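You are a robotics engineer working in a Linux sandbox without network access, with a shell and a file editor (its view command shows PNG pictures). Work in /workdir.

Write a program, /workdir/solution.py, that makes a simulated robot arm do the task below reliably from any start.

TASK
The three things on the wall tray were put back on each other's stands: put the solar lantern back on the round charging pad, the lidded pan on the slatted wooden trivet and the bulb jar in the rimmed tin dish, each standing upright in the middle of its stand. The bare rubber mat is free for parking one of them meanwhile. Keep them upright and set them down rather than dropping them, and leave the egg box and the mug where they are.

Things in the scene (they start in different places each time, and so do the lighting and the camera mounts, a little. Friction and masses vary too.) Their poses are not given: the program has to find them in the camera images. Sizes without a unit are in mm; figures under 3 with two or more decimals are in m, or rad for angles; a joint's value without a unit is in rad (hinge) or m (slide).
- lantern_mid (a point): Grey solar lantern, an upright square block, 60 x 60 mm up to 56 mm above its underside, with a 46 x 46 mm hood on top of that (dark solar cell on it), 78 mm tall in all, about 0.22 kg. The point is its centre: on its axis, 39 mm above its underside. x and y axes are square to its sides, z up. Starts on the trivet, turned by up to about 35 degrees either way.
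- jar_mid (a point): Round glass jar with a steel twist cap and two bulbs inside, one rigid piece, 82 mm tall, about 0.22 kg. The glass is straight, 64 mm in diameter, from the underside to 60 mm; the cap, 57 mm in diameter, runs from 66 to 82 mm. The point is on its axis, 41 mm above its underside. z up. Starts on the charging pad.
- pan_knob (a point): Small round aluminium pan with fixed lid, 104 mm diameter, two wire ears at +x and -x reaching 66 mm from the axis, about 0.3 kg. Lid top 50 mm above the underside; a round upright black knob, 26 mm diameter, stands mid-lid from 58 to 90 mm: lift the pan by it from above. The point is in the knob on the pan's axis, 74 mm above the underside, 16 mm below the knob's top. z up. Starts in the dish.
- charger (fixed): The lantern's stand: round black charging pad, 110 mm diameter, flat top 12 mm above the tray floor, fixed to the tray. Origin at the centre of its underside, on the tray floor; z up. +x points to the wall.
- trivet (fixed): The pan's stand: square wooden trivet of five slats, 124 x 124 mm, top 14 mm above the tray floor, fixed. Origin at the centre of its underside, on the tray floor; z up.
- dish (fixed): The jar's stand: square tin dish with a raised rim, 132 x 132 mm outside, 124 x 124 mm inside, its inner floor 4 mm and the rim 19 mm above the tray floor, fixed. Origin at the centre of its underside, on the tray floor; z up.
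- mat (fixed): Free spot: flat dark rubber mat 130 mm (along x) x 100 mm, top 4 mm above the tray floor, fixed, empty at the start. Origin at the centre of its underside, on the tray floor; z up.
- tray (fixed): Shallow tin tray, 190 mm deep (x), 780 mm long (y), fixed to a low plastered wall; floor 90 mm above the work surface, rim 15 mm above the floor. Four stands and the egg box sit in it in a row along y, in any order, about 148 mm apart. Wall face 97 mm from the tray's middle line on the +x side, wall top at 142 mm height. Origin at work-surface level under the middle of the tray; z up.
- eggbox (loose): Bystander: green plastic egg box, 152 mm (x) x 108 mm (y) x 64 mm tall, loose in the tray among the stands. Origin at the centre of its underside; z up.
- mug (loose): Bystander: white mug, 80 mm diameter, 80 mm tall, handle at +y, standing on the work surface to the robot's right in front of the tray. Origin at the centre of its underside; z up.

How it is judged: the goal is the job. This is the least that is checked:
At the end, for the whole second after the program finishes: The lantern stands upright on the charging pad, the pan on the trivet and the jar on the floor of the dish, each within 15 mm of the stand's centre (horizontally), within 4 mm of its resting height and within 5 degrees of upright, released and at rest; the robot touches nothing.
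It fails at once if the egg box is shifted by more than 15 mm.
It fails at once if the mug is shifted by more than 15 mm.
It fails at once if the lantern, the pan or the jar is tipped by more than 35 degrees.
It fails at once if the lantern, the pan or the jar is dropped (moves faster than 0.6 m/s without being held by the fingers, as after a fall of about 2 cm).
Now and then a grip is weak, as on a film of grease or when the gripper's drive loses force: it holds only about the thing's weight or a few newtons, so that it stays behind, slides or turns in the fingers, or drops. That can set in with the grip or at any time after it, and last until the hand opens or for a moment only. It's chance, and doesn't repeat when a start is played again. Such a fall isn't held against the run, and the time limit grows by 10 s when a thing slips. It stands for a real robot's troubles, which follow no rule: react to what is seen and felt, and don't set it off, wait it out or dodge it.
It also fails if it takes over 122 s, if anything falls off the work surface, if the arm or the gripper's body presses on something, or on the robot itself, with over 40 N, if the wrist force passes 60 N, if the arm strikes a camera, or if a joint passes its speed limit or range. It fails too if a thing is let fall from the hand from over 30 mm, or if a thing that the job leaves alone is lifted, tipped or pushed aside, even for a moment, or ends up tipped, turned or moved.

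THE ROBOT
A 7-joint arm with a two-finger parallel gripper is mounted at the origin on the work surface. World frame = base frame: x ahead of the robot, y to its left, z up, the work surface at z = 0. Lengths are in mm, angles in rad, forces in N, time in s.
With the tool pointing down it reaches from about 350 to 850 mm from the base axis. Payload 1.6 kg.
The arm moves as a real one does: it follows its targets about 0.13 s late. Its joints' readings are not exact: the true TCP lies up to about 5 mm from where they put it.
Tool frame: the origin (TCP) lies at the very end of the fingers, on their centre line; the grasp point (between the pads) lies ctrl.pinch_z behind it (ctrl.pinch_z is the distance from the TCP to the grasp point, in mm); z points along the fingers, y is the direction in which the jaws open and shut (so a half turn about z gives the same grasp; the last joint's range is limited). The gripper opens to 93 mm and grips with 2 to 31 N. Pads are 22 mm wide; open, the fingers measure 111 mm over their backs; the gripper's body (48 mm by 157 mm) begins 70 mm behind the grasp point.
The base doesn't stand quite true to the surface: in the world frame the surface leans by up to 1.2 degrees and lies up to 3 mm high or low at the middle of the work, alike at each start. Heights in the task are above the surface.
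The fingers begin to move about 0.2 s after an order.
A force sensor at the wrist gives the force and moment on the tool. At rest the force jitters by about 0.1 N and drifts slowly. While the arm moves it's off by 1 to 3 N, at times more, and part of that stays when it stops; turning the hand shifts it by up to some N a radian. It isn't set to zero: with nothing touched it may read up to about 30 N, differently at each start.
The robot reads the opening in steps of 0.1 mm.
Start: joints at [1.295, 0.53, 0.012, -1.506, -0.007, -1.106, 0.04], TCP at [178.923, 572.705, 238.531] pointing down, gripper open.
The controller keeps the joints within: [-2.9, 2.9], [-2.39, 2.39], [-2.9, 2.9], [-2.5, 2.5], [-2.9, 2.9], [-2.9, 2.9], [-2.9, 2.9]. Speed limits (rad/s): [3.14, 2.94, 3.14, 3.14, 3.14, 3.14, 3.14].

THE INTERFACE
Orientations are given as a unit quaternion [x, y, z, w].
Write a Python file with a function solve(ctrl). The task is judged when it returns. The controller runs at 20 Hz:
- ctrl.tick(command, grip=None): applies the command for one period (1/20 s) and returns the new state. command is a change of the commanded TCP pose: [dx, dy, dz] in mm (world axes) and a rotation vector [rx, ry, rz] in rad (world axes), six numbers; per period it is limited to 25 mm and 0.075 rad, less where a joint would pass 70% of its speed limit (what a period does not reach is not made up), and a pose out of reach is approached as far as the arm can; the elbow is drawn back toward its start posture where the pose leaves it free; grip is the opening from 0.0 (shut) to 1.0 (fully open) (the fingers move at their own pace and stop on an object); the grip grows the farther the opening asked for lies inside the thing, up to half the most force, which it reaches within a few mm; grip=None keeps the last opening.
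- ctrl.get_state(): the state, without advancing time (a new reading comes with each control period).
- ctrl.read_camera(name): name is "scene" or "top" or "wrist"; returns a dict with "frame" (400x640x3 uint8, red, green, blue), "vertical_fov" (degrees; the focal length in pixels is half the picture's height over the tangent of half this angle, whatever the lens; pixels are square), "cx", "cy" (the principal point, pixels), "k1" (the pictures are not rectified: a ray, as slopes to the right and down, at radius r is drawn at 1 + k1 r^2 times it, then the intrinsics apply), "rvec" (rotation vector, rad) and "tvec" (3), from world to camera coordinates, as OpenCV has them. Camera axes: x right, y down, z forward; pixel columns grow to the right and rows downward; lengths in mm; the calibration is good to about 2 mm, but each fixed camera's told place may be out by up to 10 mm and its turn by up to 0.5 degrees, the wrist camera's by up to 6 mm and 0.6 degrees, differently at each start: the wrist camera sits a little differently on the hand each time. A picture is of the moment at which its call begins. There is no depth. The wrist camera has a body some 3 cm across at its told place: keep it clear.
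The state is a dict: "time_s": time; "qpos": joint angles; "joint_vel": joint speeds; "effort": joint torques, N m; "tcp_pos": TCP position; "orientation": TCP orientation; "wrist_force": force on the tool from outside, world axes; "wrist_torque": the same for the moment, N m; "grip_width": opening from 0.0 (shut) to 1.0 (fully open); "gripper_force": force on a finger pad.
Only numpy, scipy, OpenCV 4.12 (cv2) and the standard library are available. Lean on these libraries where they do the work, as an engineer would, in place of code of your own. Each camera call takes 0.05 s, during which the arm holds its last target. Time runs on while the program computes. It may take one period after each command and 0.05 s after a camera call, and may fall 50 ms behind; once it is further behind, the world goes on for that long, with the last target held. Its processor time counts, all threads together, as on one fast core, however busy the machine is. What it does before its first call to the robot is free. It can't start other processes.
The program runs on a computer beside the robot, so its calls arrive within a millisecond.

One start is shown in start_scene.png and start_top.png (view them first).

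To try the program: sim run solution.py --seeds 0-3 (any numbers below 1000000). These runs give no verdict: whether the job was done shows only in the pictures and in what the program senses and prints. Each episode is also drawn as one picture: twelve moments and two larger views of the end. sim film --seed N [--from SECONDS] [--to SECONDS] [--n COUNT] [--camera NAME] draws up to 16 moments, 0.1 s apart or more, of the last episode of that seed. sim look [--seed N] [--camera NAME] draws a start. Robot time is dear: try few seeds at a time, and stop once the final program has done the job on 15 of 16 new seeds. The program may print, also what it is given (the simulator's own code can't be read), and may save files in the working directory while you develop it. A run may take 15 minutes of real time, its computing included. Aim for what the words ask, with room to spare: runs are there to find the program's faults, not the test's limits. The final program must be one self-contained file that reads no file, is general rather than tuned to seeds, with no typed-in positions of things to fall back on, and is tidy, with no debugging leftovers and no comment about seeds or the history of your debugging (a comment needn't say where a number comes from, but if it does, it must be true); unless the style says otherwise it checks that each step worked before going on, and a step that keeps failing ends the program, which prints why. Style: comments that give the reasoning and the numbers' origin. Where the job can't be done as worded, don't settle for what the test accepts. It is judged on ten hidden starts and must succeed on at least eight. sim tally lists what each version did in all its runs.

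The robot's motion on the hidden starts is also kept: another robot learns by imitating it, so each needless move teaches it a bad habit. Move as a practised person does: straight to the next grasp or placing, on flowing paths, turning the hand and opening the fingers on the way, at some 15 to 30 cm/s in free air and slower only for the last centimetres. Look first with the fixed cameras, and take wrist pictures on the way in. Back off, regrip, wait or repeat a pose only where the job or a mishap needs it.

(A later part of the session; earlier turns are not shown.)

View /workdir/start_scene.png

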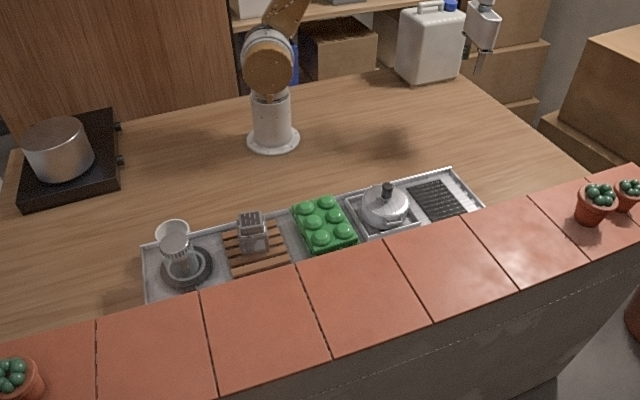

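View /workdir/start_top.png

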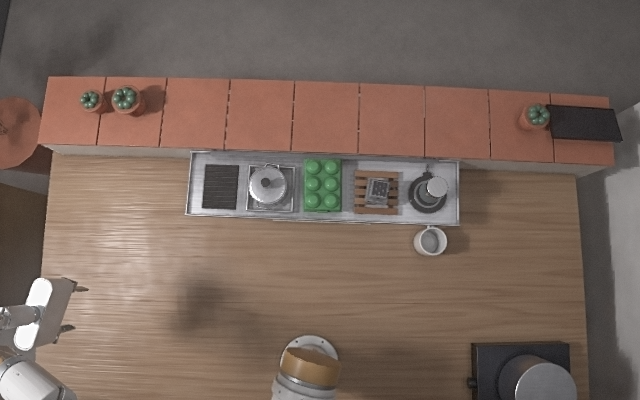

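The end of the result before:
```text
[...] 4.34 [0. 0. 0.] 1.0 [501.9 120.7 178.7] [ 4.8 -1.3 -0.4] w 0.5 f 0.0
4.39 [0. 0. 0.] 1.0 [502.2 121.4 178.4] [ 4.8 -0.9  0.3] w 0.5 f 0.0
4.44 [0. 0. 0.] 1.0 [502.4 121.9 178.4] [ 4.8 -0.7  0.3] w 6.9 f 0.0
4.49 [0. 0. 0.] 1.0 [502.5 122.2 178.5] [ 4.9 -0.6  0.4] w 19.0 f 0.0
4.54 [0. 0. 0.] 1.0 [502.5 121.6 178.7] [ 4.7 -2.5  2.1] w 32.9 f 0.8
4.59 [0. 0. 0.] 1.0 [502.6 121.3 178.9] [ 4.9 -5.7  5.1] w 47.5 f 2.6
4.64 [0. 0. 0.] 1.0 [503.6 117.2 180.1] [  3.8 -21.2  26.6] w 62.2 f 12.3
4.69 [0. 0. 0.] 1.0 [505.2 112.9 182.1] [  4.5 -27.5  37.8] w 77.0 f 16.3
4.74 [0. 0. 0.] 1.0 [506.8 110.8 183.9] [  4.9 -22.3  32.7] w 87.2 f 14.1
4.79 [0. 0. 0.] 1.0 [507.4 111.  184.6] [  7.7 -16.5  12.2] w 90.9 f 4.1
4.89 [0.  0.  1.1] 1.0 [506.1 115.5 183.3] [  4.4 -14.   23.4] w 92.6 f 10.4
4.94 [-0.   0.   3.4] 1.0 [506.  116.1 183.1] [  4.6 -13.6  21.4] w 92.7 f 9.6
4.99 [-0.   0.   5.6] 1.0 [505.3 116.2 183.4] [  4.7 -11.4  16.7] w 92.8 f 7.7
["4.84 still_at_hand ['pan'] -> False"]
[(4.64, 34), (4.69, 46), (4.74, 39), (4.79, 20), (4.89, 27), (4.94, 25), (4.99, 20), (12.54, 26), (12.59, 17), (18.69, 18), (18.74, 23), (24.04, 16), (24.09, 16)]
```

```bash
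cd /workdir; python3 - <<'E'
s=open('solution.py').read()
def rep(a,b):
    global s
    assert a in s,a
    s=s.replace(a,b)
def cut(a,b,new):
    global s
    i=s.index(a);j=s.index(b,i);s=s[:i]+new+s[j:]
rep("        for share in (0.6","        velocity[2] = max(velocity[2], 0.0)  # no further down, though: the load may hang low\n        for share in (0.6")
cut("    def follow(self","    def hold_height",'''    def follow(self, motion):
        """Run a motion with the empty hand, opening it once it is above everything."""
        for time, _ in motion.ticks([]):
            self.step(motion.at(time), 1.0 if self.pose[2] > HIGHEST else None)

''')
rep("# Half the extent","HIGHEST = TRAY_FLOOR + SEAT[\"trivet\"] + TALL[\"pan\"]\n# Half the extent")
rep('clear = TRAY_FLOOR + SEAT["trivet"] + TALL["pan"] + CLEARANCE','clear = HIGHEST + CLEARANCE')
cut("    def laden_motion","    def still_at_hand",'''    def laden_motion(self, thing, xy, level, rise, sag, early, late=0.0):
        """An arch that ends by creeping from `early` above the expected touchdown to well below it."""
        arm, hang = self.arm, GRASP_HEIGHT[thing] + sag
        goal = np.array([*xy[:2], self.scene.height(xy, level) + hang - late - OVERRUN])
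        points = arch(arm.pose[:3], goal, rise, 16 + late + OVERRUN, self.lowest([thing], RADIUS[thing], hang))
        yaw = self.scene.yaw if gap(goal, arm.pose[:3]) > 60 else arm.pose[3]
        return Motion(points, arm.pose[3], yaw, min(rise, 20), early + late + OVERRUN)

    def touched(self, motion, window):
        """Whether the load is felt to land, within `window` of the lowest height expected."""
        tcp, end = self.arm.tcp, motion.poses[-1, :3]
        return gap(tcp, end) < 5 and tcp[2] < end[2] + OVERRUN + window and self.arm.push > TOUCH

    def carry(self, thing, stand, hold):
        """Take the gripped thing to a stand; tells whether it touched down there without a slip."""
        arm, scene = self.arm, self.scene
        source = arm.tcp - scene[thing].level * UP
        from_stand = any(gap(scene[name].place, source) < 20 for name in SEAT)
        target, level = scene[stand].place, TRAY_FLOOR + SEAT[stand]
        # The arm dips 2 to 3 mm as it slows, and the surface's lean is only roughly known.
        early = 4.5 + 0.006 * gap(target, source)
        motion = self.laden_motion(thing, target, level, 24, 0, early)  # 24 mm up clears the dish's rim
        # Look once it is a centimetre up, then about twice a second until the way down.
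        last = motion.times[np.argmax(gap(motion.poses[:, :3], target) < 25)]
        moments = np.linspace(0.3, last, max(2, round(last / 0.6) + 1))
        twist, sag, lift = scene[thing].yaw - arm.pose[3], 0.0, 0.0
        for time, look in motion.ticks(moments):
            lift += 0.3 * (max(sag, 0.0) - lift)
            arm.step(motion.at(time) + (0, 0, lift, 0))
            if self.touched(motion, early + lift + 2):
                arm.hold_height(grip=1.0)
                self.release()
                way = arm.tcp - level * UP - source
                if from_stand and abs(way[2]) < 0.021 * gap(arm.tcp, source):  # 1.2 degrees at most
                    scene.steps.append((way @ scene.along, way[2] - sag))
                scene.put(thing, arm.tcp, level, arm.pose[3] + twist)
                return True
            if look:
                sag = hold.sag()
            if hold.weak() or hold.shifted() or arm.push > BUMP or abs(sag) > SLID:
                break
        return False

    def rescue(self, thing, stand, hold):
        """Lower a slipping thing onto the nearest free place, so that the hand never opens on it
        in the air. Tells whether it should now be standing under the hand.
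        """
        arm, scene = self.arm, self.scene
        source = scene[thing]
        if arm.push > BUMP:
            arm.hold_height()
        else:
            arm.brake()
        # The dish is too tight to lower the pan into anywhere but where it stood.
        places = [(source.place, source.level)]
        places += [(scene[name].place, TRAY_FLOOR + SEAT[name]) for name in SEAT
                   if (thing, name) != ("pan", "dish")
                   and all(gap(scene[name].place, scene[other].place) > 90 for other in START if other != thing)
                   and (name == stand or gap(scene[name].place, source.place) > 20)]
        xy, level = min(places, key=lambda p: gap(p[0], arm.pose[:3]) + 0.3 * gap(p[0], scene[stand].place))
        if not hold.lost():
            # Once off its gripped faces it may hang anywhere down to its very top.
            sag = TALL[thing] - GRASP_HEIGHT[thing] - 8 if hold.shifted() else max(hold.sag(), 0.0)
            late = sag if hold.shifted() else min(sag, 10.0)
            motion = self.laden_motion(thing, xy, level, 0, sag, 8, late)
            for time, _ in motion.ticks([]):
                arm.step(motion.at(time))
                if hold.lost():
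                    arm.brake()
                    break
                if self.touched(motion, late + 15) or arm.push > BUMP:
                    arm.hold_height()
                    break
        fell = hold.lost() and gap(arm.tcp, source.place) > 10
        if fell:  # it may have knocked the others, which must then be seen afresh
            for other in START:
                scene.put(other, scene[other].place, scene[other].level, scene[other].yaw)
        scene.put(thing, arm.tcp, scene.level_at(arm.tcp), arm.pose[3])
        return not fell

''')
cut("    def transfer(","            if gap(self.scene[thing]",'''    def transfer(self, thing, stand):
        """Get a thing onto a stand, gripping it again wherever a mishap leaves it."""
        for _ in range(TRIES):
            if not self.reach(thing):
                print(f"The {thing} is not where it was expected.")
                under_hand = False
            elif not self.close(thing):
                print(f"No firm grip on the {thing}.")
                under_hand = True
            else:
                hold = Hold(self.arm, thing)
                if self.carry(thing, stand, hold):
                    return
                print(f"The {thing} slipped in the fingers.")
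                under_hand = self.rescue(thing, stand, hold)
            if not (under_hand and self.still_at_hand(thing)):
                self.find(thing)
''')
rep("0, []), 1.0)","0, []))")
open('solution.py','w').write(s)
E
cat solution.py tail.py > dev.py; sim run dev.py --seeds 23-28 | grep -v drawn; cat solution.py | sed -n 1,420p
```

```bash
cd /workdir; sed -n '421,$p' solution.py; awk 'length>115' solution.py
```

```text
seed 23: stopped at 3.31 s: the program stopped with an error, or used up its computing time (3.31 s, 0.11 s of it while the program computed)
  peaks (forces smoothed over 0.04 s; joint_speed as a share of its limit): {'wrist_N': 2.1, 'joint_speed': 0.17}
  printed:
    Traceback (most recent call last):
      File "/workdir/dev.py", line 947, in solve
        try:_solve(r)
            ~~~~~~^^^
      File "/workdir/dev.py", line 914, in solve
        Job(ctrl).run()
        ~~~~~~~~~~~~~^^
      File "/workdir/dev.py", line 899, in run
        self.transfer(thing, stand)
        ~~~~~~~~~~~~~^^^^^^^^^^^^^^
      File "/workdir/dev.py", line 876, in transfer
        if self.carry(thing, stand, hold):
           ~~~~~~~~~~^^^^^^^^^^^^^^^^^^^^
      File "/workdir/dev.py", line 934, in g
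        r=f(self,*a,**k)
      File "/workdir/dev.py", line 801, in carry
        if hold.weak() or hold.shifted() or arm.push > BUMP or abs(sag) > SLID:
           ^^^^^^^^^
    AttributeError: 'Hold' object has no attribute 'weak'
    rise [-0.3  0.1] {'lantern': (array([ -20.7, -137.5]), 1), 'pan': (array([ 48.1, 447.9]), 4), 'jar': (array([ -26.6, -304.2]), 1)}
    
    d/run451741.pkl
seed 24: stopped at 3.25 s: the program stopped with an error, or used up its computing time (3.25 s, 0.1 s of it while the program computed)
  peaks (forces smoothed over 0.04 s; joint_speed as a share of its limit): {'wrist_N': 2.95, 'joint_speed': 0.2}
  printed:
    Traceback (most recent call last):
      File "/workdir/dev.py", line 947, in solve
        try:_solve(r)
            ~~~~~~^^^
      File "/workdir/dev.py", line 914, in solve
        Job(ctrl).run()
        ~~~~~~~~~~~~~^^
      File "/workdir/dev.py", line 899, in run
        self.transfer(thing, stand)
        ~~~~~~~~~~~~~^^^^^^^^^^^^^^
      File "/workdir/dev.py", line 876, in transfer
        if self.carry(thing, stand, hold):
           ~~~~~~~~~~^^^^^^^^^^^^^^^^^^^^
      File "/workdir/dev.py", line 934, in g
        r=f(self,*a,**k)
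      File "/workdir/dev.py", line 801, in carry
        if hold.weak() or hold.shifted() or arm.push > BUMP or abs(sag) > SLID:
           ^^^^^^^^^
    AttributeError: 'Hold' object has no attribute 'weak'
    rise [1.2 0.8] {'lantern': (array([   4. , -295.7]), 1), 'pan': (array([  13.3, -147.8]), 1), 'jar': (array([ -6.3, 437.7]), 4)}
    
    d/run464174.pkl
seed 25: stopped at 3.88 s: the program stopped with an error, or used up its computing time (3.88 s, 0.12 s of it while the program computed)
  peaks (forces smoothed over 0.04 s; joint_speed as a share of its limit): {'wrist_N': 3.2, 'joint_speed': 0.22}
  printed:
    Traceback (most recent call last):
      File "/workdir/dev.py", line 947, in solve
        try:_solve(r)
            ~~~~~~^^^
      File "/workdir/dev.py", line 914, in solve
        Job(ctrl).run()
        ~~~~~~~~~~~~~^^
      File "/workdir/dev.py", line 899, in run
        self.transfer(thing, stand)
        ~~~~~~~~~~~~~^^^^^^^^^^^^^^
      File "/workdir/dev.py", line 876, in transfer
        if self.carry(thing, stand, hold):
           ~~~~~~~~~~^^^^^^^^^^^^^^^^^^^^
      File "/workdir/dev.py", line 934, in g
        r=f(self,*a,**k)
      File "/workdir/dev.py", line 801, in carry
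        if hold.weak() or hold.shifted() or arm.push > BUMP or abs(sag) > SLID:
           ^^^^^^^^^
    AttributeError: 'Hold' object has no attribute 'weak'
    rise [ 0.7 -1.7] {'lantern': (array([ -25.1, -440. ]), 1), 'pan': (array([ 25.6, 301.6]), 4), 'jar': (array([ -3.2, 137.4]), 5)}
    
    d/run443198.pkl
seed 26: stopped at 3.42 s: the program stopped with an error, or used up its computing time (3.42 s, 0.12 s of it while the program computed)
  peaks (forces smoothed over 0.04 s; joint_speed as a share of its limit): {'wrist_N': 2.75, 'joint_speed': 0.21}
  printed:
    Traceback (most recent call last):
      File "/workdir/dev.py", line 947, in solve
        try:_solve(r)
            ~~~~~~^^^
      File "/workdir/dev.py", line 914, in solve
        Job(ctrl).run()
        ~~~~~~~~~~~~~^^
      File "/workdir/dev.py", line 899, in run
        self.transfer(thing, stand)
        ~~~~~~~~~~~~~^^^^^^^^^^^^^^
      File "/workdir/dev.py", line 876, in transfer
        if self.carry(thing, stand, hold):
           ~~~~~~~~~~^^^^^^^^^^^^^^^^^^^^
      File "/workdir/dev.py", line 934, in g
        r=f(self,*a,**k)
      File "/workdir/dev.py", line 801, in carry
        if hold.weak() or hold.shifted() or arm.push > BUMP or abs(sag) > SLID:
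           ^^^^^^^^^
    AttributeError: 'Hold' object has no attribute 'weak'
    rise [2.7 2.1] {'lantern': (array([  23.4, -151. ]), 1), 'pan': (array([-23.5, 440.5]), 4), 'jar': (array([   2.7, -297. ]), 1)}
    
    d/run450990.pkl
seed 27: stopped at 3.25 s: the program stopped with an error, or used up its computing time (3.25 s, 0.1 s of it while the program computed)
  peaks (forces smoothed over 0.04 s; joint_speed as a share of its limit): {'wrist_N': 2.61, 'joint_speed': 0.16}
  printed:
    Traceback (most recent call last):
      File "/workdir/dev.py", line 947, in solve
        try:_solve(r)
            ~~~~~~^^^
      File "/workdir/dev.py", line 914, in solve
        Job(ctrl).run()
        ~~~~~~~~~~~~~^^
      File "/workdir/dev.py", line 899, in run
        self.transfer(thing, stand)
        ~~~~~~~~~~~~~^^^^^^^^^^^^^^
      File "/workdir/dev.py", line 876, in transfer
        if self.carry(thing, stand, hold):
           ~~~~~~~~~~^^^^^^^^^^^^^^^^^^^^
      File "/workdir/dev.py", line 934, in g
        r=f(self,*a,**k)
      File "/workdir/dev.py", line 801, in carry
        if hold.weak() or hold.shifted() or arm.push > BUMP or abs(sag) > SLID:
           ^^^^^^^^^
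    AttributeError: 'Hold' object has no attribute 'weak'
    rise [-0.1  0.6] {'lantern': (array([ -19.3, -147.2]), 1), 'pan': (array([ 24.4, 444.3]), 4), 'jar': (array([ -24.7, -290.2]), 1)}
    
    d/run455072.pkl
seed 28: stopped at 3.40 s: the program stopped with an error, or used up its computing time (3.4 s, 0.1 s of it while the program computed)
  peaks (forces smoothed over 0.04 s; joint_speed as a share of its limit): {'wrist_N': 4.72, 'joint_speed': 0.21}
  printed:
    Traceback (most recent call last):
      File "/workdir/dev.py", line 947, in solve
        try:_solve(r)
            ~~~~~~^^^
      File "/workdir/dev.py", line 914, in solve
        Job(ctrl).run()
        ~~~~~~~~~~~~~^^
      File "/workdir/dev.py", line 899, in run
        self.transfer(thing, stand)
        ~~~~~~~~~~~~~^^^^^^^^^^^^^^
      File "/workdir/dev.py", line 876, in transfer
        if self.carry(thing, stand, hold):
           ~~~~~~~~~~^^^^^^^^^^^^^^^^^^^^
      File "/workdir/dev.py", line 934, in g
        r=f(self,*a,**k)
      File "/workdir/dev.py", line 801, in carry
        if hold.weak() or hold.shifted() or arm.push > BUMP or abs(sag) > SLID:
           ^^^^^^^^^
    AttributeError: 'Hold' object has no attribute 'weak'
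    rise [-0.3 -1. ] {'lantern': (array([  7.8, 292.1]), 4), 'pan': (array([  -7.3, -152. ]), 2), 'jar': (array([  -4.6, -141.6]), 1)}
    
    d/run480274.pkl
6 run
"""Put the lantern, the pan and the jar back on their own stands.

The top camera gives the layout of the tray. Wrist pictures taken on the way to
each grasp refine it by matching the known outlines to image edges. One thing
is parked on the mat, which frees a stand for the next: four carries in all.
Lengths are in mm, angles in rad, forces in N, times in s.
"""
import copy
from collections import deque, namedtuple

import cv2
import numpy as np
from scipy.optimize import linear_sum_assignment
from scipy.spatial.transform import Rotation

cv2.setNumThreads(1)  # processor time counts over all threads

# ------------------------------------------------------------------ the scene
# Sizes are from the task text unless a comment says otherwise.
TRAY_FLOOR, TRAY_RIM, TRAY_SIZE, PITCH, WALL = 90.0, 15.0, (190.0, 780.0), 148.0, 97.0
SEAT = {"charger": 12.0, "trivet": 14.0, "dish": 4.0, "mat": 4.0}
START = {"lantern": "trivet", "pan": "dish", "jar": "charger"}
HOME = {"lantern": "charger", "pan": "trivet", "jar": "dish"}
TALL = {"lantern": 78.0, "pan": 90.0, "jar": 82.0, "eggbox": 64.0}
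HIGHEST = TRAY_FLOOR + SEAT["trivet"] + TALL["pan"]
# Half the extent along the tray: the lantern may stand cornerwise, the pan's ears lie across.
RADIUS = {"lantern": 42.0, "jar": 32.0, "pan": 54.0, "eggbox": 56.0}
ROUND = ("jar", "pan", "charger")
OPENING = 93.0
UP = np.array([0.0, 0.0, 1.0])


class Failure(Exception):
    """A step that cannot be made to work; the text says why."""


def disc(radius, *heights):
    turn = np.linspace(0, 2 * np.pi, 36, endpoint=False)
    return np.array([(radius * np.cos(a), radius * np.sin(a), z) for z in heights for a in turn])


def block(size_x, size_y, *heights):
    return np.array([(i * size_x / 2, j * size_y / 2, z)
                     for z in heights for i in (-1, 1) for j in (-1, 1)])


# An outline is the convex hull of some corners as a camera sees them. It shows
# in brightness (GREY) or in red against green (WARM); the inside is higher (+1)
# or lower (-1) than the outside, or either (0) where shiny metal is involved.
# A negative weight marks a line on a plain face, where there must be no edge.
GREY, WARM = 0, 1
Outline = namedtuple("Outline", "corners channel inside weight")
BODY = {
    "lantern": np.vstack([block(60, 60, 0, 56), block(46, 46, 78)]),
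    "pan": np.vstack([disc(52, 0, 48), disc(13, 90)]),
    "jar": np.vstack([disc(32, 0, 60), disc(28.5, 82)]),
    "eggbox": np.vstack([block(152, 108, 0, 40), block(130, 84, 64)]),
}
# Measured in wrist pictures: the solar cell and its four strips, the hood's and the cap's
# flat tops, and the height of the lid's edge.
CELL = block(37.5, 37.5, 78)
OUTLINES = {
    "mat": [Outline(block(130, 100, 0, 4), GREY, -1, 1)],
    "charger": [Outline(disc(55, 0, 12), GREY, -1, 1)],
    "trivet": [Outline(block(124, 124, 8, 14), WARM, 1, 1)],
    "dish": [Outline(block(132, 132, 18), GREY, 0, 1), Outline(block(124, 124, 18), GREY, -1, 1)],
    "eggbox": [Outline(BODY["eggbox"], WARM, -1, 1)],
    "lantern": [Outline(CELL, GREY, -1, 1), Outline(block(44, 44, 78), GREY, 1, 0.5),
                Outline(BODY["lantern"], GREY, 0, 1), Outline(block(30, 29, 78), GREY, 0, -1),
                *(Outline(block(37.5, 7.5, 78) + (0, 9.7 * k, 0), GREY, -1, 0.25)
                  for k in (-1.5, -0.5, 0.5, 1.5))],
    "pan": [Outline(disc(13, 58, 90), GREY, -1, 1), Outline(disc(52, 47), GREY, 0, 1)],
    "jar": [Outline(disc(27.5, 82), GREY, 1, 0.5), Outline(disc(27.5, 82), GREY, 0, 1),
            Outline(disc(28.5, 66, 82), GREY, 0, 1), Outline(disc(23.5, 82), GREY, 0, -2)],
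}
# The top camera (3 mm a pixel) and blurred wrist pictures show neither the strips nor the cap's edge.
COARSE = {
    **OUTLINES,
    "lantern": [Outline(CELL, GREY, -1, 2), Outline(BODY["lantern"], WARM, -1, 1),
                Outline(BODY["lantern"], GREY, 0, 0.5)],
    "jar": [Outline(disc(28.5, 82), GREY, 1, 1), Outline(disc(28.5, 82), GREY, 0, 1),
            Outline(BODY["jar"], GREY, 0, 1)],
}


def about_z(yaw):
    return Rotation.from_euler("z", yaw).as_matrix()


def centred(reach, step):
    count = int(np.ceil(reach / step))
    return np.arange(-count, count + 1) * step


def flat_grid(reach, step):
    x, y = np.meshgrid(centred(reach, step), centred(reach, step))
    return np.c_[x.ravel(), y.ravel(), np.zeros(x.size)]


def wrapped(angle, period):
    return (angle + period / 2) % period - period / 2


def gap(a, b):
    """Horizontal distance."""
    return np.linalg.norm((a - b)[..., :2], axis=-1)


def smoothstep(u):
    u = np.clip(u, 0, 1)
    return u * u * (3 - 2 * u)


# --------------------------------------------------------------------- vision
class View:
    """A picture with its camera."""

    def __init__(self, shot):
        self.frame = shot["frame"]
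        self.turn = Rotation.from_rotvec(shot["rvec"]).as_matrix()
        self.eye = -self.turn.T @ np.asarray(shot["tvec"])
        self.focal = self.frame.shape[0] / 2 / np.tan(np.radians(shot["vertical_fov"]) / 2)
        self.centre = np.array([shot["cx"], shot["cy"]])
        self.k1 = shot["k1"]
        self.velocity = np.zeros(3)
        self.edge_maps = {}

    def reduced(self):
        """The same view with 2.5 times coarser pixels, in which motion blur hardly shows."""
        view = copy.copy(self)
        view.frame = cv2.resize(self.frame, None, fx=0.4, fy=0.4, interpolation=cv2.INTER_AREA)
        view.focal, view.centre, view.edge_maps = 0.4 * self.focal, 0.4 * (self.centre + 0.5) - 0.5, {}
        return view

    def project(self, points):
        local = (points - self.eye) @ self.turn.T
        slope = local[..., :2] / np.maximum(local[..., 2:], 1.0)
        radius2 = np.minimum((slope ** 2).sum(-1, keepdims=True), 2.0)  # no folding back from outside
        return self.centre + self.focal * slope * (1 + self.k1 * radius2)

    def channel(self, which):
        """Both channels are ratios, so edges do not depend on the light's strength."""
        red, green, blue = cv2.split(self.frame.astype(np.float32))
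        if which == GREY:
            return cv2.log(red + green + blue + 40)
        return 4 * (red - green) / (red + green + 10)

    def edges(self, which):
        """Gradient, softly capped at length one so that glints cannot outvote outlines."""
        if which not in self.edge_maps:
            smooth = cv2.GaussianBlur(self.channel(which), (0, 0), 0.8)
            gx, gy = (cv2.Sobel(smooth, cv2.CV_32F, i, 1 - i, scale=1 / 8) for i in (1, 0))
            length = cv2.sqrt(gx * gx + gy * gy + 0.06 ** 2)
            self.edge_maps[which] = cv2.merge([gx / length, gy / length])
        return self.edge_maps[which]

    def clear_of(self, solids):
        """Mask of the pixels that none of the convex solids covers."""
        mask = np.ones(self.frame.shape[:2], np.uint8)
        for solid in solids:
            pixels = np.clip(self.project(solid), -5000, 5000).astype(np.int32)
            cv2.fillConvexPoly(mask, cv2.convexHull(pixels), 0)
        return mask


def sample(image, pixels, how=cv2.INTER_LINEAR):
    return cv2.remap(image, np.asarray(pixels, np.float32), None, how)


def trace(view, corners, count=48):
    """Evenly spaced points along an outline: in space, in pixels, and their inward normals."""
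    pixels = view.project(corners)
    hull = cv2.convexHull(pixels.astype(np.float32), returnPoints=False).ravel()
    after = np.roll(hull, -1)
    sides = pixels[after] - pixels[hull]
    lengths = np.linalg.norm(sides, axis=1)
    ends = np.cumsum(lengths)
    along = (np.arange(count) + 0.5) / count * ends[-1]
    side = np.searchsorted(ends, along)
    left = ((ends[side] - along) / lengths[side])[:, None]
    points = corners[hull[side]] * left + corners[after[side]] * (1 - left)
    normals = sides[side][:, ::-1] * (-1, 1) / lengths[side, None]
    return points, view.project(points), normals.astype(np.float32)


def agreement(view, outlines, place, turn, shifts, clear):
    """How well image edges follow the outlines (at most 1) for each shift, and the share in sight."""
    score, seen = np.zeros(len(shifts)), 0.0
    for outline in outlines:
        points, pixels, normals = trace(view, outline.corners @ turn.T + place)
        visible = sample(clear, pixels[None], cv2.INTER_NEAREST)[0]
        per_mm = view.project(points + np.eye(3)[:, None]) - pixels
        moved = pixels.ravel().astype(np.float32) + np.float32(shifts) @ np.float32(per_mm.reshape(3, -1))
        gradient = sample(view.edges(outline.channel), moved.reshape(len(shifts), -1, 2))
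        across = gradient[..., 0] * normals[:, 0] + gradient[..., 1] * normals[:, 1]
        vote = across * (outline.inside * np.abs(across) if outline.inside else across)
        score += outline.weight * (vote @ visible.astype(np.float32)) / len(visible)
        seen += max(outline.weight, 0) * visible.mean()
    return score / max(seen, 1e-6), seen / sum(max(outline.weight, 0) for outline in outlines)


Match = namedtuple("Match", "place yaw score seen")
CERTAIN = 0.5  # well above the best chance matches, which reach about 0.4


def convincing(name, found, anywhere=False):
    """True wrist matches mostly score over 0.4, but the steel cap against the tin dish only 0.25.

    A search of the whole tray meets more chance matches, so it asks for more.
    """
    return found.score > (0.23 if name == "jar" else 0.3) * (1.25 if anywhere else 1.0)


def match(view, outlines, place, yaw, reach, yaw_reach, clear):
    """Best upright pose within `reach` and `yaw_reach` of a guess, coarse to fine."""
    best = Match(np.asarray(place, float), yaw, 0.0, 0.0)
    for span, step, yaws in ((reach, 1.5, centred(yaw_reach, 0.1)),
                             (1.5, 0.3, centred(min(yaw_reach, 0.05), 0.025))):
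        shifts = flat_grid(span, step)
        found = []
        for angle in best.yaw + yaws:
            score, seen = agreement(view, outlines, best.place, about_z(angle), shifts, clear)
            found.append(Match(best.place + shifts[score.argmax()], angle, score.max(), seen))
        best = max(found, key=lambda m: m.score)
    return best


def find_tray(view):
    """Centre and yaw of the tray: a grey oblong amid brown wood and red tiles."""
    cell = 4.0
    x, y = np.meshgrid(np.arange(200, 950, cell), np.arange(-700, 700, cell), indexing="ij")
    plan = sample(view.channel(WARM), view.project(np.dstack([x, y, 0 * x + TRAY_FLOOR + TRAY_RIM])))
    grey = (plan < 0.2).astype(np.float32)
    u, v = np.meshgrid(centred(230, cell), centred(450, cell), indexing="ij")
    found = []
    for yaw in centred(0.26, 0.013):
        outside = np.maximum(np.abs(u * np.cos(yaw) + v * np.sin(yaw)) - TRAY_SIZE[0] / 2,
                             np.abs(v * np.cos(yaw) - u * np.sin(yaw)) - TRAY_SIZE[1] / 2)
        band = np.clip(-outside / cell, -1, 1) * (np.abs(outside) < 24)
        fit = cv2.matchTemplate(grey, np.float32(band / band[band > 0].sum()), cv2.TM_CCORR)
        _, score, _, (col, row) = cv2.minMaxLoc(fit)
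        at = row + u.shape[0] // 2, col + u.shape[1] // 2
        found.append((score, yaw, x[at], y[at]))
    score, yaw, *centre = max(found)
    if score < 0.5:
        raise Failure("the top camera does not show the tray")
    return np.array([*centre, TRAY_FLOOR]), yaw


def wrist_camera_shift(view, tcp, tool):
    """Error of the wrist camera's told place, in tool axes, from the open green pads.

    Whatever is then seen near the fingertips is right relative to them, even
    though the camera's small error of turn stays unknown.
    """
    # The green part of a pad as measured in wrist pictures: 18 x 3 x 41 mm.
    pads = [Outline(block(18, 3, -2, -43) + (0, side * (OPENING / 2 + 1), 0), WARM, -1, 1)
            for side in (-1, 1)]
    shift = np.zeros(3)
    for span, step in ((8, 1.0), (1, 0.2)):
        grid = np.stack(np.meshgrid(*[centred(span, step)] * 3), -1).reshape(-1, 3)
        score, _ = agreement(view, pads, tcp + tool @ shift, tool, grid @ tool.T, view.clear_of([]))
        shift = shift + grid[score.argmax()]
    if score.max() < 0.2:
        raise Failure("the wrist camera does not show the finger pads")
    return -shift


# A sighting is a line of sight through an item's axis: where it crosses the item's nominal
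# height, how far that moves per mm of height and per s of picture delay, and how sure it is.
Sighting = namedtuple("Sighting", "xy yaw lean drift sigma from_top")


class Item:
    """A stand, a thing or the egg box; `level` is its underside's height above the work surface."""

    def __init__(self, name, xy, level, yaw):
        self.name, self.level, self.yaw = name, level, yaw
        self.place = np.array([*xy, level], float)
        self.sightings = []
        self.sighted = False  # by the wrist camera, since it last moved

    def solid(self):
        return BODY[self.name] @ about_z(self.yaw).T + self.place

    def note(self, view, found, sigma, from_top=False):
        ray = found.place + 0.8 * TALL.get(self.name, 10.0) * UP - view.eye  # the outlines lie near the top
        lean = ray[:2] / ray[2]
        xy = found.place[:2] + lean * (self.level - found.place[2])
        drift = view.velocity[:2] - lean * view.velocity[2]
        sigma = sigma * (0.5 + 2 * np.linalg.norm(lean))  # slanting views are the less sure
        self.sightings.append(Sighting(xy, found.yaw, lean, drift, sigma, from_top))
        self.place = found.place
        self.yaw = np.median([sighting.yaw for sighting in self.sightings])
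        self.sighted |= not from_top


class Scene:
    """Where everything is, in the frame of the arm's own readings."""

    def __init__(self, top):
        self.centre, self.yaw = find_tray(top)
        self.centre_from_top = self.centre
        self.along = about_z(self.yaw)[:, 1]
        self.rise = np.zeros(2)  # of the surface at the tray's middle, and per mm along the tray
        self.registered = False  # whether the wrist camera has measured the top camera's offset
        self.items = {}
        self.former = []  # things as they stood earlier; their sightings still tell the height
        self.steps = []  # (way along the tray, change of the surface's height) felt in each carry
        clear = top.clear_of([])
        names = [*SEAT, "eggbox"]
        slots = [self.centre + k * PITCH * self.along for k in range(-2, 3)]
        table = [[self.try_slot(top, name, slot, clear) for slot in slots] for name in names]
        scores = [[np.mean([found.score for found in cell.values()]) for cell in row] for row in table]
        for row, column in zip(*linear_sum_assignment(scores, maximize=True)):
            if scores[row][column] < 0.2:
                raise Failure(f"the top camera does not show the {names[row]}")
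            for name, found in table[row][column].items():
                self.items[name] = Item(name, found.place[:2], found.place[2], found.yaw)
        for thing, stand in START.items():
            place = self[stand].place + (0, 0, SEAT[stand])
            found = match(top, COARSE[thing], place, self.yaw, 14, 0.7 * (thing not in ROUND), clear)
            self.items[thing] = Item(thing, place[:2], place[2], found.yaw)
            self[thing].note(top, found, 2.5, from_top=True)
        clear = top.clear_of([self[thing].solid() for thing in START])
        for name in names:
            found = match(top, OUTLINES[name], self[name].place, self.yaw, 6, 0.1 * (name not in ROUND), clear)
            self[name].note(top, found, 2.5, from_top=True)

    def __getitem__(self, name):
        return self.items[name]

    def try_slot(self, top, name, slot, clear):
        """Matches that speak for `name` being in a slot. The faint dish is known by the pan in it."""
        found = {name: match(top, OUTLINES[name], slot, self.yaw, 20, 0, clear)}
        if name == "dish":
            found["pan"] = match(top, OUTLINES["pan"], slot + (0, 0, SEAT[name]), 0, 24, 0, clear)
        return found

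    def height(self, xy, level):
        """World z of a point `level` above the leaning work surface."""
        return level + self.rise @ (1, (xy[:2] - self.centre[:2]) @ self.along[:2])

    def clear_for(self, view, name, hand):
        return view.clear_of(hand.solids + [self[other].solid() for other in BODY if other != name])

    def register(self, view, hand):
        """Shift the whole layout onto a wrist picture: the top camera may be 20 mm out."""
        shifts = flat_grid(27, 1.5)
        total, in_sight = np.zeros(len(shifts)), 0.0
        for name, item in self.items.items():
            score, seen = agreement(view, COARSE[name], item.place, about_z(item.yaw), shifts,
                                    self.clear_for(view, name, hand))
            total += cv2.dilate(score.reshape(2 * [round(len(shifts) ** 0.5)]), None).ravel() * seen
            in_sight += seen
        if in_sight > 1.2 and total.max() > 0.3 * in_sight:
            self.registered = True
            for item in self.items.values():
                item.place = item.place + shifts[total.argmax()]

    def look_at(self, view, hand, name, outlines):
        """The match near where the item should be; it scores nothing if the item is mostly hidden."""
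        item, clear = self[name], self.clear_for(view, name, hand)
        _, seen = agreement(view, outlines, item.place, about_z(item.yaw), np.zeros((1, 3)), clear)
        if seen < 0.55:
            return Match(item.place, item.yaw, 0.0, seen)
        return match(view, outlines, item.place, item.yaw, 12, 0.1 * (name not in ROUND), clear)

    def observe(self, view, hand):
        """Refine the layout from a wrist picture."""
        coarse = view.reduced()
        if not self.registered:
            self.register(coarse, hand)
        if not self.registered:
            return
        for name in (*START, *SEAT):
            found = self.look_at(view, hand, name, OUTLINES[name])
            if convincing(name, found):
                self[name].note(view, found, 1.0)
            elif (found := self.look_at(coarse, hand, name, COARSE[name])).score > 0.33:
                self[name].note(coarse, found, 2.0)
        self.registered = any(item.sighted for item in self.items.values())
        self.adjust()

    def put(self, thing, xy, level, yaw):
        """Start a thing's record afresh at a place that later sightings will outweigh."""
        self.former.append(self[thing])
        self.items[thing] = Item(thing, xy[:2], level, yaw)
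        self[thing].sightings.append(Sighting(xy[:2], yaw, np.zeros(2), np.zeros(2), 3.0, False))
        self.adjust()

    def level_at(self, xy):
        """Height of whatever a thing would stand on at a place in the tray."""
        return TRAY_FLOOR + max(seat * (gap(self[stand].place, xy) < 65) for stand, seat in SEAT.items())

    def search(self, view, hand, thing):
        """Look for a thing standing anywhere in the visible part of the tray, or on the egg box."""
        clear = self.clear_for(view, thing, hand)
        spots = [self.centre + about_z(self.yaw) @ (x, y, 0) for x in centred(50, 50) for y in centred(350, 50)]
        guesses = [(spot, self.level_at(spot), clear) for spot in spots]
        guesses += [(self["eggbox"].place + shift, TRAY_FLOOR + TALL["eggbox"], view.clear_of(hand.solids))
                    for shift in flat_grid(40, 40)]
        candidates = []
        for spot, level, mask in sorted(guesses, key=lambda guess: gap(guess[0], self[thing].place)):
            if gap(spot, view.eye) < 200:
                guess = (*spot[:2], self.height(spot, level))
                yaw_reach = np.pi / 2 * (thing not in ROUND)
                found = match(view, OUTLINES[thing], guess, self.yaw, 27, yaw_reach, mask)
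                if found.seen > 0.7 and convincing(thing, found, anywhere=True):
                    candidates.append((found, level))
                    if found.score > CERTAIN:
                        break
        if candidates:
            found, level = max(candidates, key=lambda candidate: candidate[0].score)
            self.put(thing, found.place, level, found.yaw)
            self[thing].note(view, found, 1.0)
            self.observe(view, hand)
        return bool(candidates)

    def room_at(self, points, skip):
```

```text
        """Least horizontal distance from the points to the wall, the egg box or another thing."""
        box = self["eggbox"]
        beyond = np.abs((points - box.place) @ about_z(box.yaw))[:, :2] - (76, 54)
        return np.min([WALL - (points - self.centre) @ about_z(self.yaw)[:, 0], beyond.max(axis=1),
                       *(gap(points, self[name].place) - RADIUS[name] for name in START if name != skip)])

    def adjust(self):
        """Robust least squares over all sightings.

        Besides the items' places it finds the surface's height and lean (from
        parallax and touch), how far blurred pictures trail their told pose, and
        the top camera's offset, turn and scale, which corrects the items that
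        the wrist camera has not seen yet.
        """
        # Likely sizes of these unknowns: from the stated error bounds, and a measured 0 to 11 ms.
        spread = np.array([3, 0.007, 0.007, 12, 12, 0.006, 0.008])
        items = [*self.items.values(), *self.former]
        size = len(spread) + 2 * len(items)
        rows, wanted = [np.eye(len(spread), size) / spread[:, None]], [np.zeros(len(spread))]
        for way, step in self.steps:
            rows.append(np.eye(1, size, 1) * way / 0.5)  # a touchdown is good to half a mm
            wanted.append([step / 0.5])
        for index, item in enumerate(items):
            for xy, _, lean, drift, sigma, from_top in item.sightings:
                lever = xy - self.centre[:2]
                row = np.eye(2, size, len(spread) + 2 * index)
                row[:, :3] = np.c_[lean, lean * (lever @ self.along[:2]), drift]
                if from_top:
                    row[:, 3:7] = [[1, 0, -lever[1], lever[0]], [0, 1, lever[0], lever[1]]]
                rows.append(row / sigma)
                wanted.append(xy / sigma)
        rows, wanted = np.vstack(rows), np.concatenate(wanted)
        weight = np.ones(len(wanted))
        for _ in range(6):
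            fit = np.linalg.lstsq(rows * weight[:, None], wanted * weight, rcond=None)[0]
            weight = (1 + ((rows @ fit - wanted) / 2) ** 2) ** -0.5  # Cauchy loss
        self.rise = fit[:2]
        self.centre = self.centre_from_top - (*fit[3:5], 0)
        for item, xy in zip(items, fit[len(spread):].reshape(-1, 2)):
            item.place = np.array([*xy, self.height(xy, item.level)])


# --------------------------------------------------------------------- motion
PERIOD, LAG = 0.05, 0.13
CRUISE, LIFT_SPEED, TOUCH_SPEED = 280.0, 100.0, 15.0
ACCEL = 900.0  # under a tenth of g, so it adds little load to the grip
TURN_RATE = 0.9  # two thirds of the controller's limit at most, as a picture takes 1.5 steps


def arch(start, goal, rise, sink, lowest):
    """Points of a path that goes straight up by `rise`, over, and straight down by `sink`.

    `lowest` gives the least height allowed over given points; the two corners
    are made as round as that permits.
    """
    width = gap(start, goal)
    if width < 8:
        return np.linspace(start, goal, 40)
    ends = start + rise * UP, goal + sink * UP
    bow = min(width / 5, 30)  # room to round the corner after a straight rise or before a descent
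    top = max(lowest(np.linspace(start, goal, 60)).max(),
              ends[0][2] + bow * (rise > 0), ends[1][2] + bow * (sink > 0))
    t = np.linspace(0, 1, 40)[:, None]
    corners = []
    for end, other in (ends, ends[::-1]):
        for reach in np.linspace(min(width / 2, 170), 4, 15):
            corner = end + (other - end) * (1, 1, 0) * reach / width * t ** 2 + (top - end[2]) * t * (2 - t) * UP
            if (corner[:, 2] >= lowest(corner) - 0.5).all():
                break
        corners.append(corner)
    return np.vstack([start, corners[0], corners[1][::-1], goal])


class Motion:
    """A path in time, as quick as speed, acceleration and the hand's turning allow."""

    def __init__(self, points, yaw_from, yaw_to, gentle_start=0.0, gentle_end=0.0):
        run = np.r_[0, np.cumsum(np.linalg.norm(np.diff(points, axis=0), axis=1) + 1e-6)]
        along, step = np.linspace(0, run[-1], int(run[-1]) + 5, retstep=True)
        points = np.c_[tuple(np.interp(along, run, axis) for axis in points.T)]
        # The hand turns while it travels sideways, so never with the fingers beside a thing.
        width = gap(points[-1], points[0])
        share = gap(points, points[0]) / width if width >= 8 else along / run[-1]
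        yaws = yaw_from + (yaw_to - yaw_from) * smoothstep(share)
        bend = np.linalg.norm(np.gradient(np.gradient(points, step, axis=0), step, axis=0), axis=1)
        speed = np.minimum(np.sqrt(1.5 * ACCEL / (bend + 1e-9)), CRUISE)
        speed = np.minimum(speed, TURN_RATE / (np.abs(np.gradient(yaws, step)) + 1e-9))
        speed = np.where(along < gentle_start, np.minimum(speed, LIFT_SPEED), speed)
        speed = np.where(along > run[-1] - gentle_end, np.minimum(speed, TOUCH_SPEED), speed)
        speed[[0, -1]] = 0
        gain = 2 * ACCEL * along  # v^2 changes by at most 2 a s, forwards and backwards
        square = np.minimum(np.minimum.accumulate(speed ** 2 - gain) + gain,
                            np.minimum.accumulate((speed ** 2 + gain)[::-1])[::-1] - gain)
        speed = np.sqrt(np.maximum(square, 1e-12))
        self.times = np.r_[0, np.cumsum(2 * step / (speed[1:] + speed[:-1]))]
        self.poses = np.c_[points, yaws]
        self.duration = self.times[-1]

    def at(self, time):
        return np.array([np.interp(time, self.times, axis) for axis in self.poses.T])

    def ticks(self, moments):
        """The time to command in each period, and whether one of the picture moments has come.

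        The target is held during a picture, so the steps before and after it
        are half as long again and the arm glides through.
        """
        time, pending = 0.0, list(moments)
        while time < self.duration:
            look = bool(pending) and time + 1.5 * PERIOD >= pending[0]
            time += PERIOD * (1 + look / 2)
            yield time, look
            if look:
                pending = [moment for moment in pending if moment > time]
                time += PERIOD / 2


Hand = namedtuple("Hand", "tcp tool solids")  # solids: the fingers and the body, which hide things


class Arm:
    """The robot with its tool pointing down; a pose is (x, y, z, yaw)."""

    def __init__(self, ctrl):
        self.ctrl = ctrl
        self.state = ctrl.get_state()
        self.pose = np.array([*self.tcp, np.arctan2(self.tool[1, 0], self.tool[0, 0])])
        self.velocity, self.tcp_velocity = np.zeros(4), np.zeros(3)  # commanded, measured
        self.forces = deque([self.state["wrist_force"]], maxlen=10)
        view = View(ctrl.read_camera("wrist"))
        self.camera_shift = wrist_camera_shift(view, self.tcp, self.tool)
        self.camera_place = self.tool.T @ (view.eye - self.tcp) + self.camera_shift
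        self.camera_turn = view.turn @ self.tool

    @property
    def tcp(self):
        return np.asarray(self.state["tcp_pos"])

    @property
    def tool(self):
        return Rotation.from_quat(self.state["orientation"]).as_matrix()

    @property
    def width(self):
        return self.state["grip_width"] * OPENING

    @property
    def push(self):
        """Upward force newly met; the recent past is the zero, as the sensor's own wanders."""
        return self.forces[-1][2] - np.median([force[2] for force in self.forces])

    def step(self, pose=None, grip=None):
        change = np.zeros(4) if pose is None else pose - self.pose
        # Stay within the controller's limits, or the commanded pose would be lost track of.
        change = change / max(1.0, np.linalg.norm(change[:3]) / 24, abs(change[3]) / 0.073)
        before, self.state = self.state, self.ctrl.tick([*change[:3], 0.0, 0.0, change[3]], grip)
        self.tcp_velocity = (self.tcp - before["tcp_pos"]) / max(self.state["time_s"] - before["time_s"], PERIOD)
        self.pose = self.pose + change
        self.velocity = change / PERIOD
        self.forces.append(self.state["wrist_force"])

    def follow(self, motion):
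        """Run a motion with the empty hand, opening it once it is above everything."""
        for time, _ in motion.ticks([]):
            self.step(motion.at(time), 1.0 if self.pose[2] > HIGHEST else None)

    def hold_height(self, grip=None):
        """Take back the command's lead over the arm, so that it stops pressing down."""
        self.step(np.array([*self.pose[:2], self.tcp[2], self.pose[3]]), grip)

    def brake(self):
        """Stop within one period's way, gently enough not to shake a slipping load out."""
        velocity = self.velocity / max(1.0, np.linalg.norm(self.velocity[:3]) / CRUISE)
        velocity[2] = max(velocity[2], 0.0)  # no further down, though: the load may hang low
        for share in (0.6, 0.3, 0.1):
            self.step(self.pose + velocity * PERIOD * share)

    def picture(self):
        """A wrist view, and the hand as it was at that very moment."""
        view = View(self.ctrl.read_camera("wrist"))
        tool = view.turn.T @ self.camera_turn
        view.eye, view.velocity = view.eye + tool @ self.camera_shift, self.tcp_velocity
        tcp = view.eye - tool @ self.camera_place
        parts = [np.vstack([block(22, 10, 1) + (0, side * (self.width / 2 + 4), 0),
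                            block(26, 26, -80) + (0, side * (self.width / 2 + 12), 0)]) for side in (-1, 1)]
        parts.append(block(50, 157, -81))
        return view, Hand(tcp, tool, [part @ tool.T + tcp for part in parts])


# ------------------------------------------------------------------- the task
# Fingertip height above the underside: the grasp point, 11.5 mm higher, then lies on the
# lantern's body, the jar's glass or the knob, and above the middle so that the thing hangs.
GRASP_HEIGHT = {"lantern": 31.0, "jar": 34.0, "pan": 62.0}
GRASP_WIDTH = {"lantern": 60.0, "jar": 64.0, "pan": 26.0}
FIRM = 12.0  # sound shut fingers read a steady 15.5 N
SLID = 5.5  # a sound grip settles by up to 4 mm
TOUCH, BUMP = 3.5, 10.0  # above the force sensor's noise when creeping, and at speed
CLEARANCE = 28.0  # over other things; about as far as a thing can slide before the fingers close in
OVERRUN = 8.0  # how far past the expected touchdown to feel for it; the pan's lid is 12 mm away
CENTRED = 8.0  # about half of the 15 mm allowed
TRIES = 4


def ring(inner, outer, height):
    return np.vstack([disc(radius, height) @ about_z(radius).T for radius in np.linspace(inner, outer, 40)])


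class Hold:
    """Watches a gripped thing by the fingers' readings and by the look of its top in the hand."""

    FACES = {"lantern": flat_grid(23, 1.0) + 78 * UP, "pan": ring(44, 52, 47), "jar": ring(23, 32, 82)}

    def __init__(self, arm, thing):
        self.arm, self.width = arm, arm.width
        self.face = self.FACES[thing] - GRASP_HEIGHT[thing] * UP
        view, hand = arm.picture()
        pixels = self.pixels(view, hand, np.zeros(1))
        clear = cv2.erode(view.clear_of(hand.solids), None, iterations=4)
        visible = sample(clear, pixels, cv2.INTER_NEAREST)[0] > 0
        self.face = self.face[visible]
        self.pattern = sample(view.edges(GREY), pixels)[0, visible]

    def pixels(self, view, hand, depths):
        upright = hand.tool * (1, -1, -1)
        return view.project(hand.tcp + (self.face - depths[:, None, None] * UP) @ upright.T)

    def sag(self):
        """How far the thing has slid down since it was gripped; turning in the fingers shows alike."""
        view, hand = self.arm.picture()
        depths = np.arange(-12.0, 45.0)
        edges = sample(view.edges(GREY), self.pixels(view, hand, depths))
        likeness = (edges * self.pattern).sum(axis=(1, 2)) / (np.linalg.norm(edges, axis=(1, 2)) + 1e-6)
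        return depths[likeness.argmax()]

    def changed(self):
        return self.arm.state["gripper_force"] < FIRM or abs(self.arm.width - self.width) > 2

    def lost(self):
        return self.arm.width < 0.6 * self.width  # narrower than the hood, the cap or the knob


class Job:
    def __init__(self, ctrl):
        self.scene = Scene(View(ctrl.read_camera("top")))
        self.arm = Arm(ctrl)

    def plan(self):
        """The four carries, parking whichever thing makes the shortest way."""
        def carries(parked):
            moves = [(parked, "mat")]
            for _ in range(3):
                freed = START[moves[-1][0]]
                moves += [(thing, freed) for thing in HOME if HOME[thing] == freed]
            return moves

        def cost(moves):
            on, here, total = dict(START), self.arm.tcp, 0.0
            for thing, stand in moves:
                source, target = self.scene[on[thing]].place, self.scene[stand].place
                total += gap(here, source) + 2 * gap(source, target)  # carrying is the riskier part
                on[thing], here = stand, target
            return total

        return min(map(carries, START), key=cost)

    def lowest(self, skip, radius, hang):
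        """Least fingertip height over points, for a load of given radius hanging `hang` below."""
        others = [self.scene[name] for name in BODY if name not in skip]

        def height(points):
            return np.max([(gap(points, item.place) < radius + RADIUS[item.name] + 10)
                           * (item.place[2] + TALL[item.name] + CLEARANCE + hang) for item in others], axis=0)
        return height

    def grasp_yaw(self, thing):
        """Jaws as nearly along the tray as the thing's faces and the room for the fingers allow."""
        scene, item = self.scene, self.scene[thing]
        turns = centred(np.pi / 2, np.pi / 12) if thing in ROUND else wrapped(
            item.yaw - scene.yaw + np.array([0, np.pi / 2]), np.pi)

        def merit(turn):
            fingers = item.place + block(22, 111, 0) @ about_z(scene.yaw + turn).T
            return min(scene.room_at(fingers, thing), 8.0) - abs(turn)
        return scene.yaw + max(turns, key=merit)

    def empty_motion(self, goal, sink, skip):
        """An arch for the open hand, rising first from any thing that stands between the fingers."""
        start = self.arm.pose
        between = [name for name in START if gap(self.scene[name].place, start[:3]) < 30]
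        rise = max([0.0] + [self.scene[name].place[2] + TALL[name] - 5 - start[2] for name in between])
        points = arch(start[:3], goal[:3], rise, sink, self.lowest([*skip, *between], 111 / 2, 0))
        return Motion(points, start[3], goal[3])

    def reach(self, thing):
        """Bring the open fingers round a thing, steering by wrist pictures taken on the way."""
        arm, item = self.arm, self.scene[thing]
        place, yaw = item.place, item.yaw
        goal = np.array([*(place + GRASP_HEIGHT[thing] * UP), self.grasp_yaw(thing)])
        motion = self.empty_motion(goal, TALL[thing] - GRASP_HEIGHT[thing] + 8, [thing])
        to_go = gap(motion.poses, goal)
        # The first picture checks the thing just left; the last comes as the hand starts down.
        marks = [to_go[0] - 10] + [mark for mark in (400, 250, 130, 50, 10) if mark < to_go[0] - 40]
        moments = [motion.times[np.argmax(to_go <= mark)] + LAG for mark in marks if mark > 0]
        correction = np.zeros(4)
        for time, look in motion.ticks(moments):
            wanted = np.array([*(item.place - place), item.yaw - yaw])
            correction += 0.35 * (wanted - correction)
            arm.step(motion.at(time) + correction, 1.0)
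            if look:
                self.scene.observe(*arm.picture())
            if arm.push > BUMP:
                arm.hold_height()
                return False
            if look and time >= moments[-1] and not item.sighted:
                arm.brake()
                return False
        return item.sighted

    def close(self, thing):
        """Shut the fingers; tells whether they stopped firmly at the thing's width."""
        arm, stalled = self.arm, 0
        for _ in range(25):
            before = arm.width
            arm.step(grip=0.0)
            if arm.state["gripper_force"] > FIRM and abs(arm.width - GRASP_WIDTH[thing]) < 0.8:
                return True
            stalled += arm.width < OPENING - 5 and before - arm.width < 0.15
            if stalled == 3:
                break
        return arm.state["gripper_force"] > FIRM and abs(arm.width - GRASP_WIDTH[thing]) < 4

    def release(self, by=3.0):
        """Open the fingers, waiting only until they have parted by so much."""
        arm = self.arm
        free = min(arm.width + by, OPENING - 5)
        for _ in range(20):
            arm.step(grip=1.0)
            if arm.width > free:
                return
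        raise Failure("the fingers do not open")

    def laden_motion(self, thing, xy, level, rise, sag, early, late=0.0):
        """An arch that ends by creeping from `early` above the expected touchdown to well below it."""
        arm, hang = self.arm, GRASP_HEIGHT[thing] + sag
        goal = np.array([*xy[:2], self.scene.height(xy, level) + hang - late - OVERRUN])
        points = arch(arm.pose[:3], goal, rise, 16 + late + OVERRUN, self.lowest([thing], RADIUS[thing], hang))
        yaw = self.scene.yaw if gap(goal, arm.pose[:3]) > 60 else arm.pose[3]
        return Motion(points, arm.pose[3], yaw, min(rise, 20), early + late + OVERRUN)

    def touched(self, motion, window):
        """Whether the load is felt to land, within `window` of the lowest height expected."""
        tcp, end = self.arm.tcp, motion.poses[-1, :3]
        return gap(tcp, end) < 5 and tcp[2] < end[2] + OVERRUN + window and self.arm.push > TOUCH

    def carry(self, thing, stand, hold):
        """Take the gripped thing to a stand; tells whether it touched down there without a slip."""
        arm, scene = self.arm, self.scene
        source = arm.tcp - scene[thing].level * UP
        from_stand = any(gap(scene[name].place, source) < 20 for name in SEAT)
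        target, level = scene[stand].place, TRAY_FLOOR + SEAT[stand]
        # The arm dips 2 to 3 mm as it slows, and the surface's lean is only roughly known.
        early = 4.5 + 0.006 * gap(target, source)
        motion = self.laden_motion(thing, target, level, 24, 0, early)  # 24 mm up clears the dish's rim
        # Look once it is a centimetre up, then about twice a second until the way down.
        last = motion.times[np.argmax(gap(motion.poses[:, :3], target) < 25)]
        moments = np.linspace(0.3, last, max(2, round(last / 0.6) + 1))
        twist, sag, lift = scene[thing].yaw - arm.pose[3], 0.0, 0.0
        for time, look in motion.ticks(moments):
            lift += 0.3 * (max(sag, 0.0) - lift)
            arm.step(motion.at(time) + (0, 0, lift, 0))
            if self.touched(motion, early + lift + 2):
                arm.hold_height(grip=1.0)
                self.release()
                way = arm.tcp - level * UP - source
                if from_stand and abs(way[2]) < 0.021 * gap(arm.tcp, source):  # 1.2 degrees at most
                    scene.steps.append((way @ scene.along, way[2] - sag))
                scene.put(thing, arm.tcp, level, arm.pose[3] + twist)
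                return True
            if look:
                sag = hold.sag()
            if hold.weak() or hold.shifted() or arm.push > BUMP or abs(sag) > SLID:
                break
        return False

    def rescue(self, thing, stand, hold):
        """Lower a slipping thing onto the nearest free place, so that the hand never opens on it
        in the air. Tells whether it should now be standing under the hand.
        """
        arm, scene = self.arm, self.scene
        source = scene[thing]
        if arm.push > BUMP:
            arm.hold_height()
        else:
            arm.brake()
        # The dish is too tight to lower the pan into anywhere but where it stood.
        places = [(source.place, source.level)]
        places += [(scene[name].place, TRAY_FLOOR + SEAT[name]) for name in SEAT
                   if (thing, name) != ("pan", "dish")
                   and all(gap(scene[name].place, scene[other].place) > 90 for other in START if other != thing)
                   and (name == stand or gap(scene[name].place, source.place) > 20)]
        xy, level = min(places, key=lambda p: gap(p[0], arm.pose[:3]) + 0.3 * gap(p[0], scene[stand].place))
        if not hold.lost():
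            # Once off its gripped faces it may hang anywhere down to its very top.
            sag = TALL[thing] - GRASP_HEIGHT[thing] - 8 if hold.shifted() else max(hold.sag(), 0.0)
            late = sag if hold.shifted() else min(sag, 10.0)
            motion = self.laden_motion(thing, xy, level, 0, sag, 8, late)
            for time, _ in motion.ticks([]):
                arm.step(motion.at(time))
                if hold.lost():
                    arm.brake()
                    break
                if self.touched(motion, late + 15) or arm.push > BUMP:
                    arm.hold_height()
                    break
        fell = hold.lost() and gap(arm.tcp, source.place) > 10
        if fell:  # it may have knocked the others, which must then be seen afresh
            for other in START:
                scene.put(other, scene[other].place, scene[other].level, scene[other].yaw)
        scene.put(thing, arm.tcp, scene.level_at(arm.tcp), arm.pose[3])
        return not fell

    def still_at_hand(self, thing):
        """Open the hand and see whether the thing stands right there, ready to be gripped again."""
        self.release(OPENING)
        view, hand = self.arm.picture()
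        found = self.scene.look_at(view, hand, thing, OUTLINES[thing])
        if not convincing(thing, found, anywhere=True):
            return False
        self.scene[thing].note(view, found, 1.0)
        self.scene.adjust()
        return True

    def find(self, thing):
        """After a mishap, look down on the tray from where the thing was last, then to both sides."""
        arm, scene = self.arm, self.scene
        last = (scene[thing].place - scene.centre) @ scene.along
        for along in dict.fromkeys(np.clip(last + np.array([0, -150, 150]), -290, 290)):
            # 30 mm short of the middle line and 180 mm up, the camera sees the tray's whole depth.
            spot = scene.centre + about_z(scene.yaw) @ (-30, along, 180)
            arm.follow(self.empty_motion(np.array([*spot, scene.yaw]), 0, []))
            if scene.search(*arm.picture(), thing):
                return
        raise Failure(f"the {thing} is not standing in the tray any more")

    def transfer(self, thing, stand):
        """Get a thing onto a stand, gripping it again wherever a mishap leaves it."""
        for _ in range(TRIES):
            if not self.reach(thing):
                print(f"The {thing} is not where it was expected.")
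                under_hand = False
            elif not self.close(thing):
                print(f"No firm grip on the {thing}.")
                under_hand = True
            else:
                hold = Hold(self.arm, thing)
                if self.carry(thing, stand, hold):
                    return
                print(f"The {thing} slipped in the fingers.")
                under_hand = self.rescue(thing, stand, hold)
            if not (under_hand and self.still_at_hand(thing)):
                self.find(thing)
            if gap(self.scene[thing].place, self.scene[stand].place) < CENTRED:
                return
        raise Failure(f"{TRIES} tries did not get the {thing} onto the {stand}")

    def withdraw(self):
        """Lift the fingers clear of everything in the tray and look at what they left."""
        arm = self.arm
        clear = HIGHEST + CLEARANCE
        if arm.pose[2] < clear - 1:
            arm.follow(Motion(np.array([arm.pose[:3], [*arm.pose[:2], clear]]), arm.pose[3], arm.pose[3]))
            self.scene.observe(*arm.picture())

    def run(self):
        scene = self.scene
        moves = self.plan()
        for _ in range(TRIES):
            for thing, stand in moves:
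                self.transfer(thing, stand)
            self.withdraw()
            for thing in HOME:
                if len(scene[thing].sightings) < 2:  # not seen since it was let go
                    self.find(thing)
            errors = {thing: gap(scene[thing].place, scene[stand].place) for thing, stand in HOME.items()}
            moves = [(thing, HOME[thing]) for thing in HOME if errors[thing] > CENTRED]
            if not moves:
                print("Done. Off centre:", ", ".join(f"{thing} {error:.1f} mm" for thing, error in errors.items()))
                return
        raise Failure("the things do not stay in the middle of their stands")


def solve(ctrl):
    try:
        Job(ctrl).run()
    except Failure as failure:
        print(f"Stopped: {failure}.")
```

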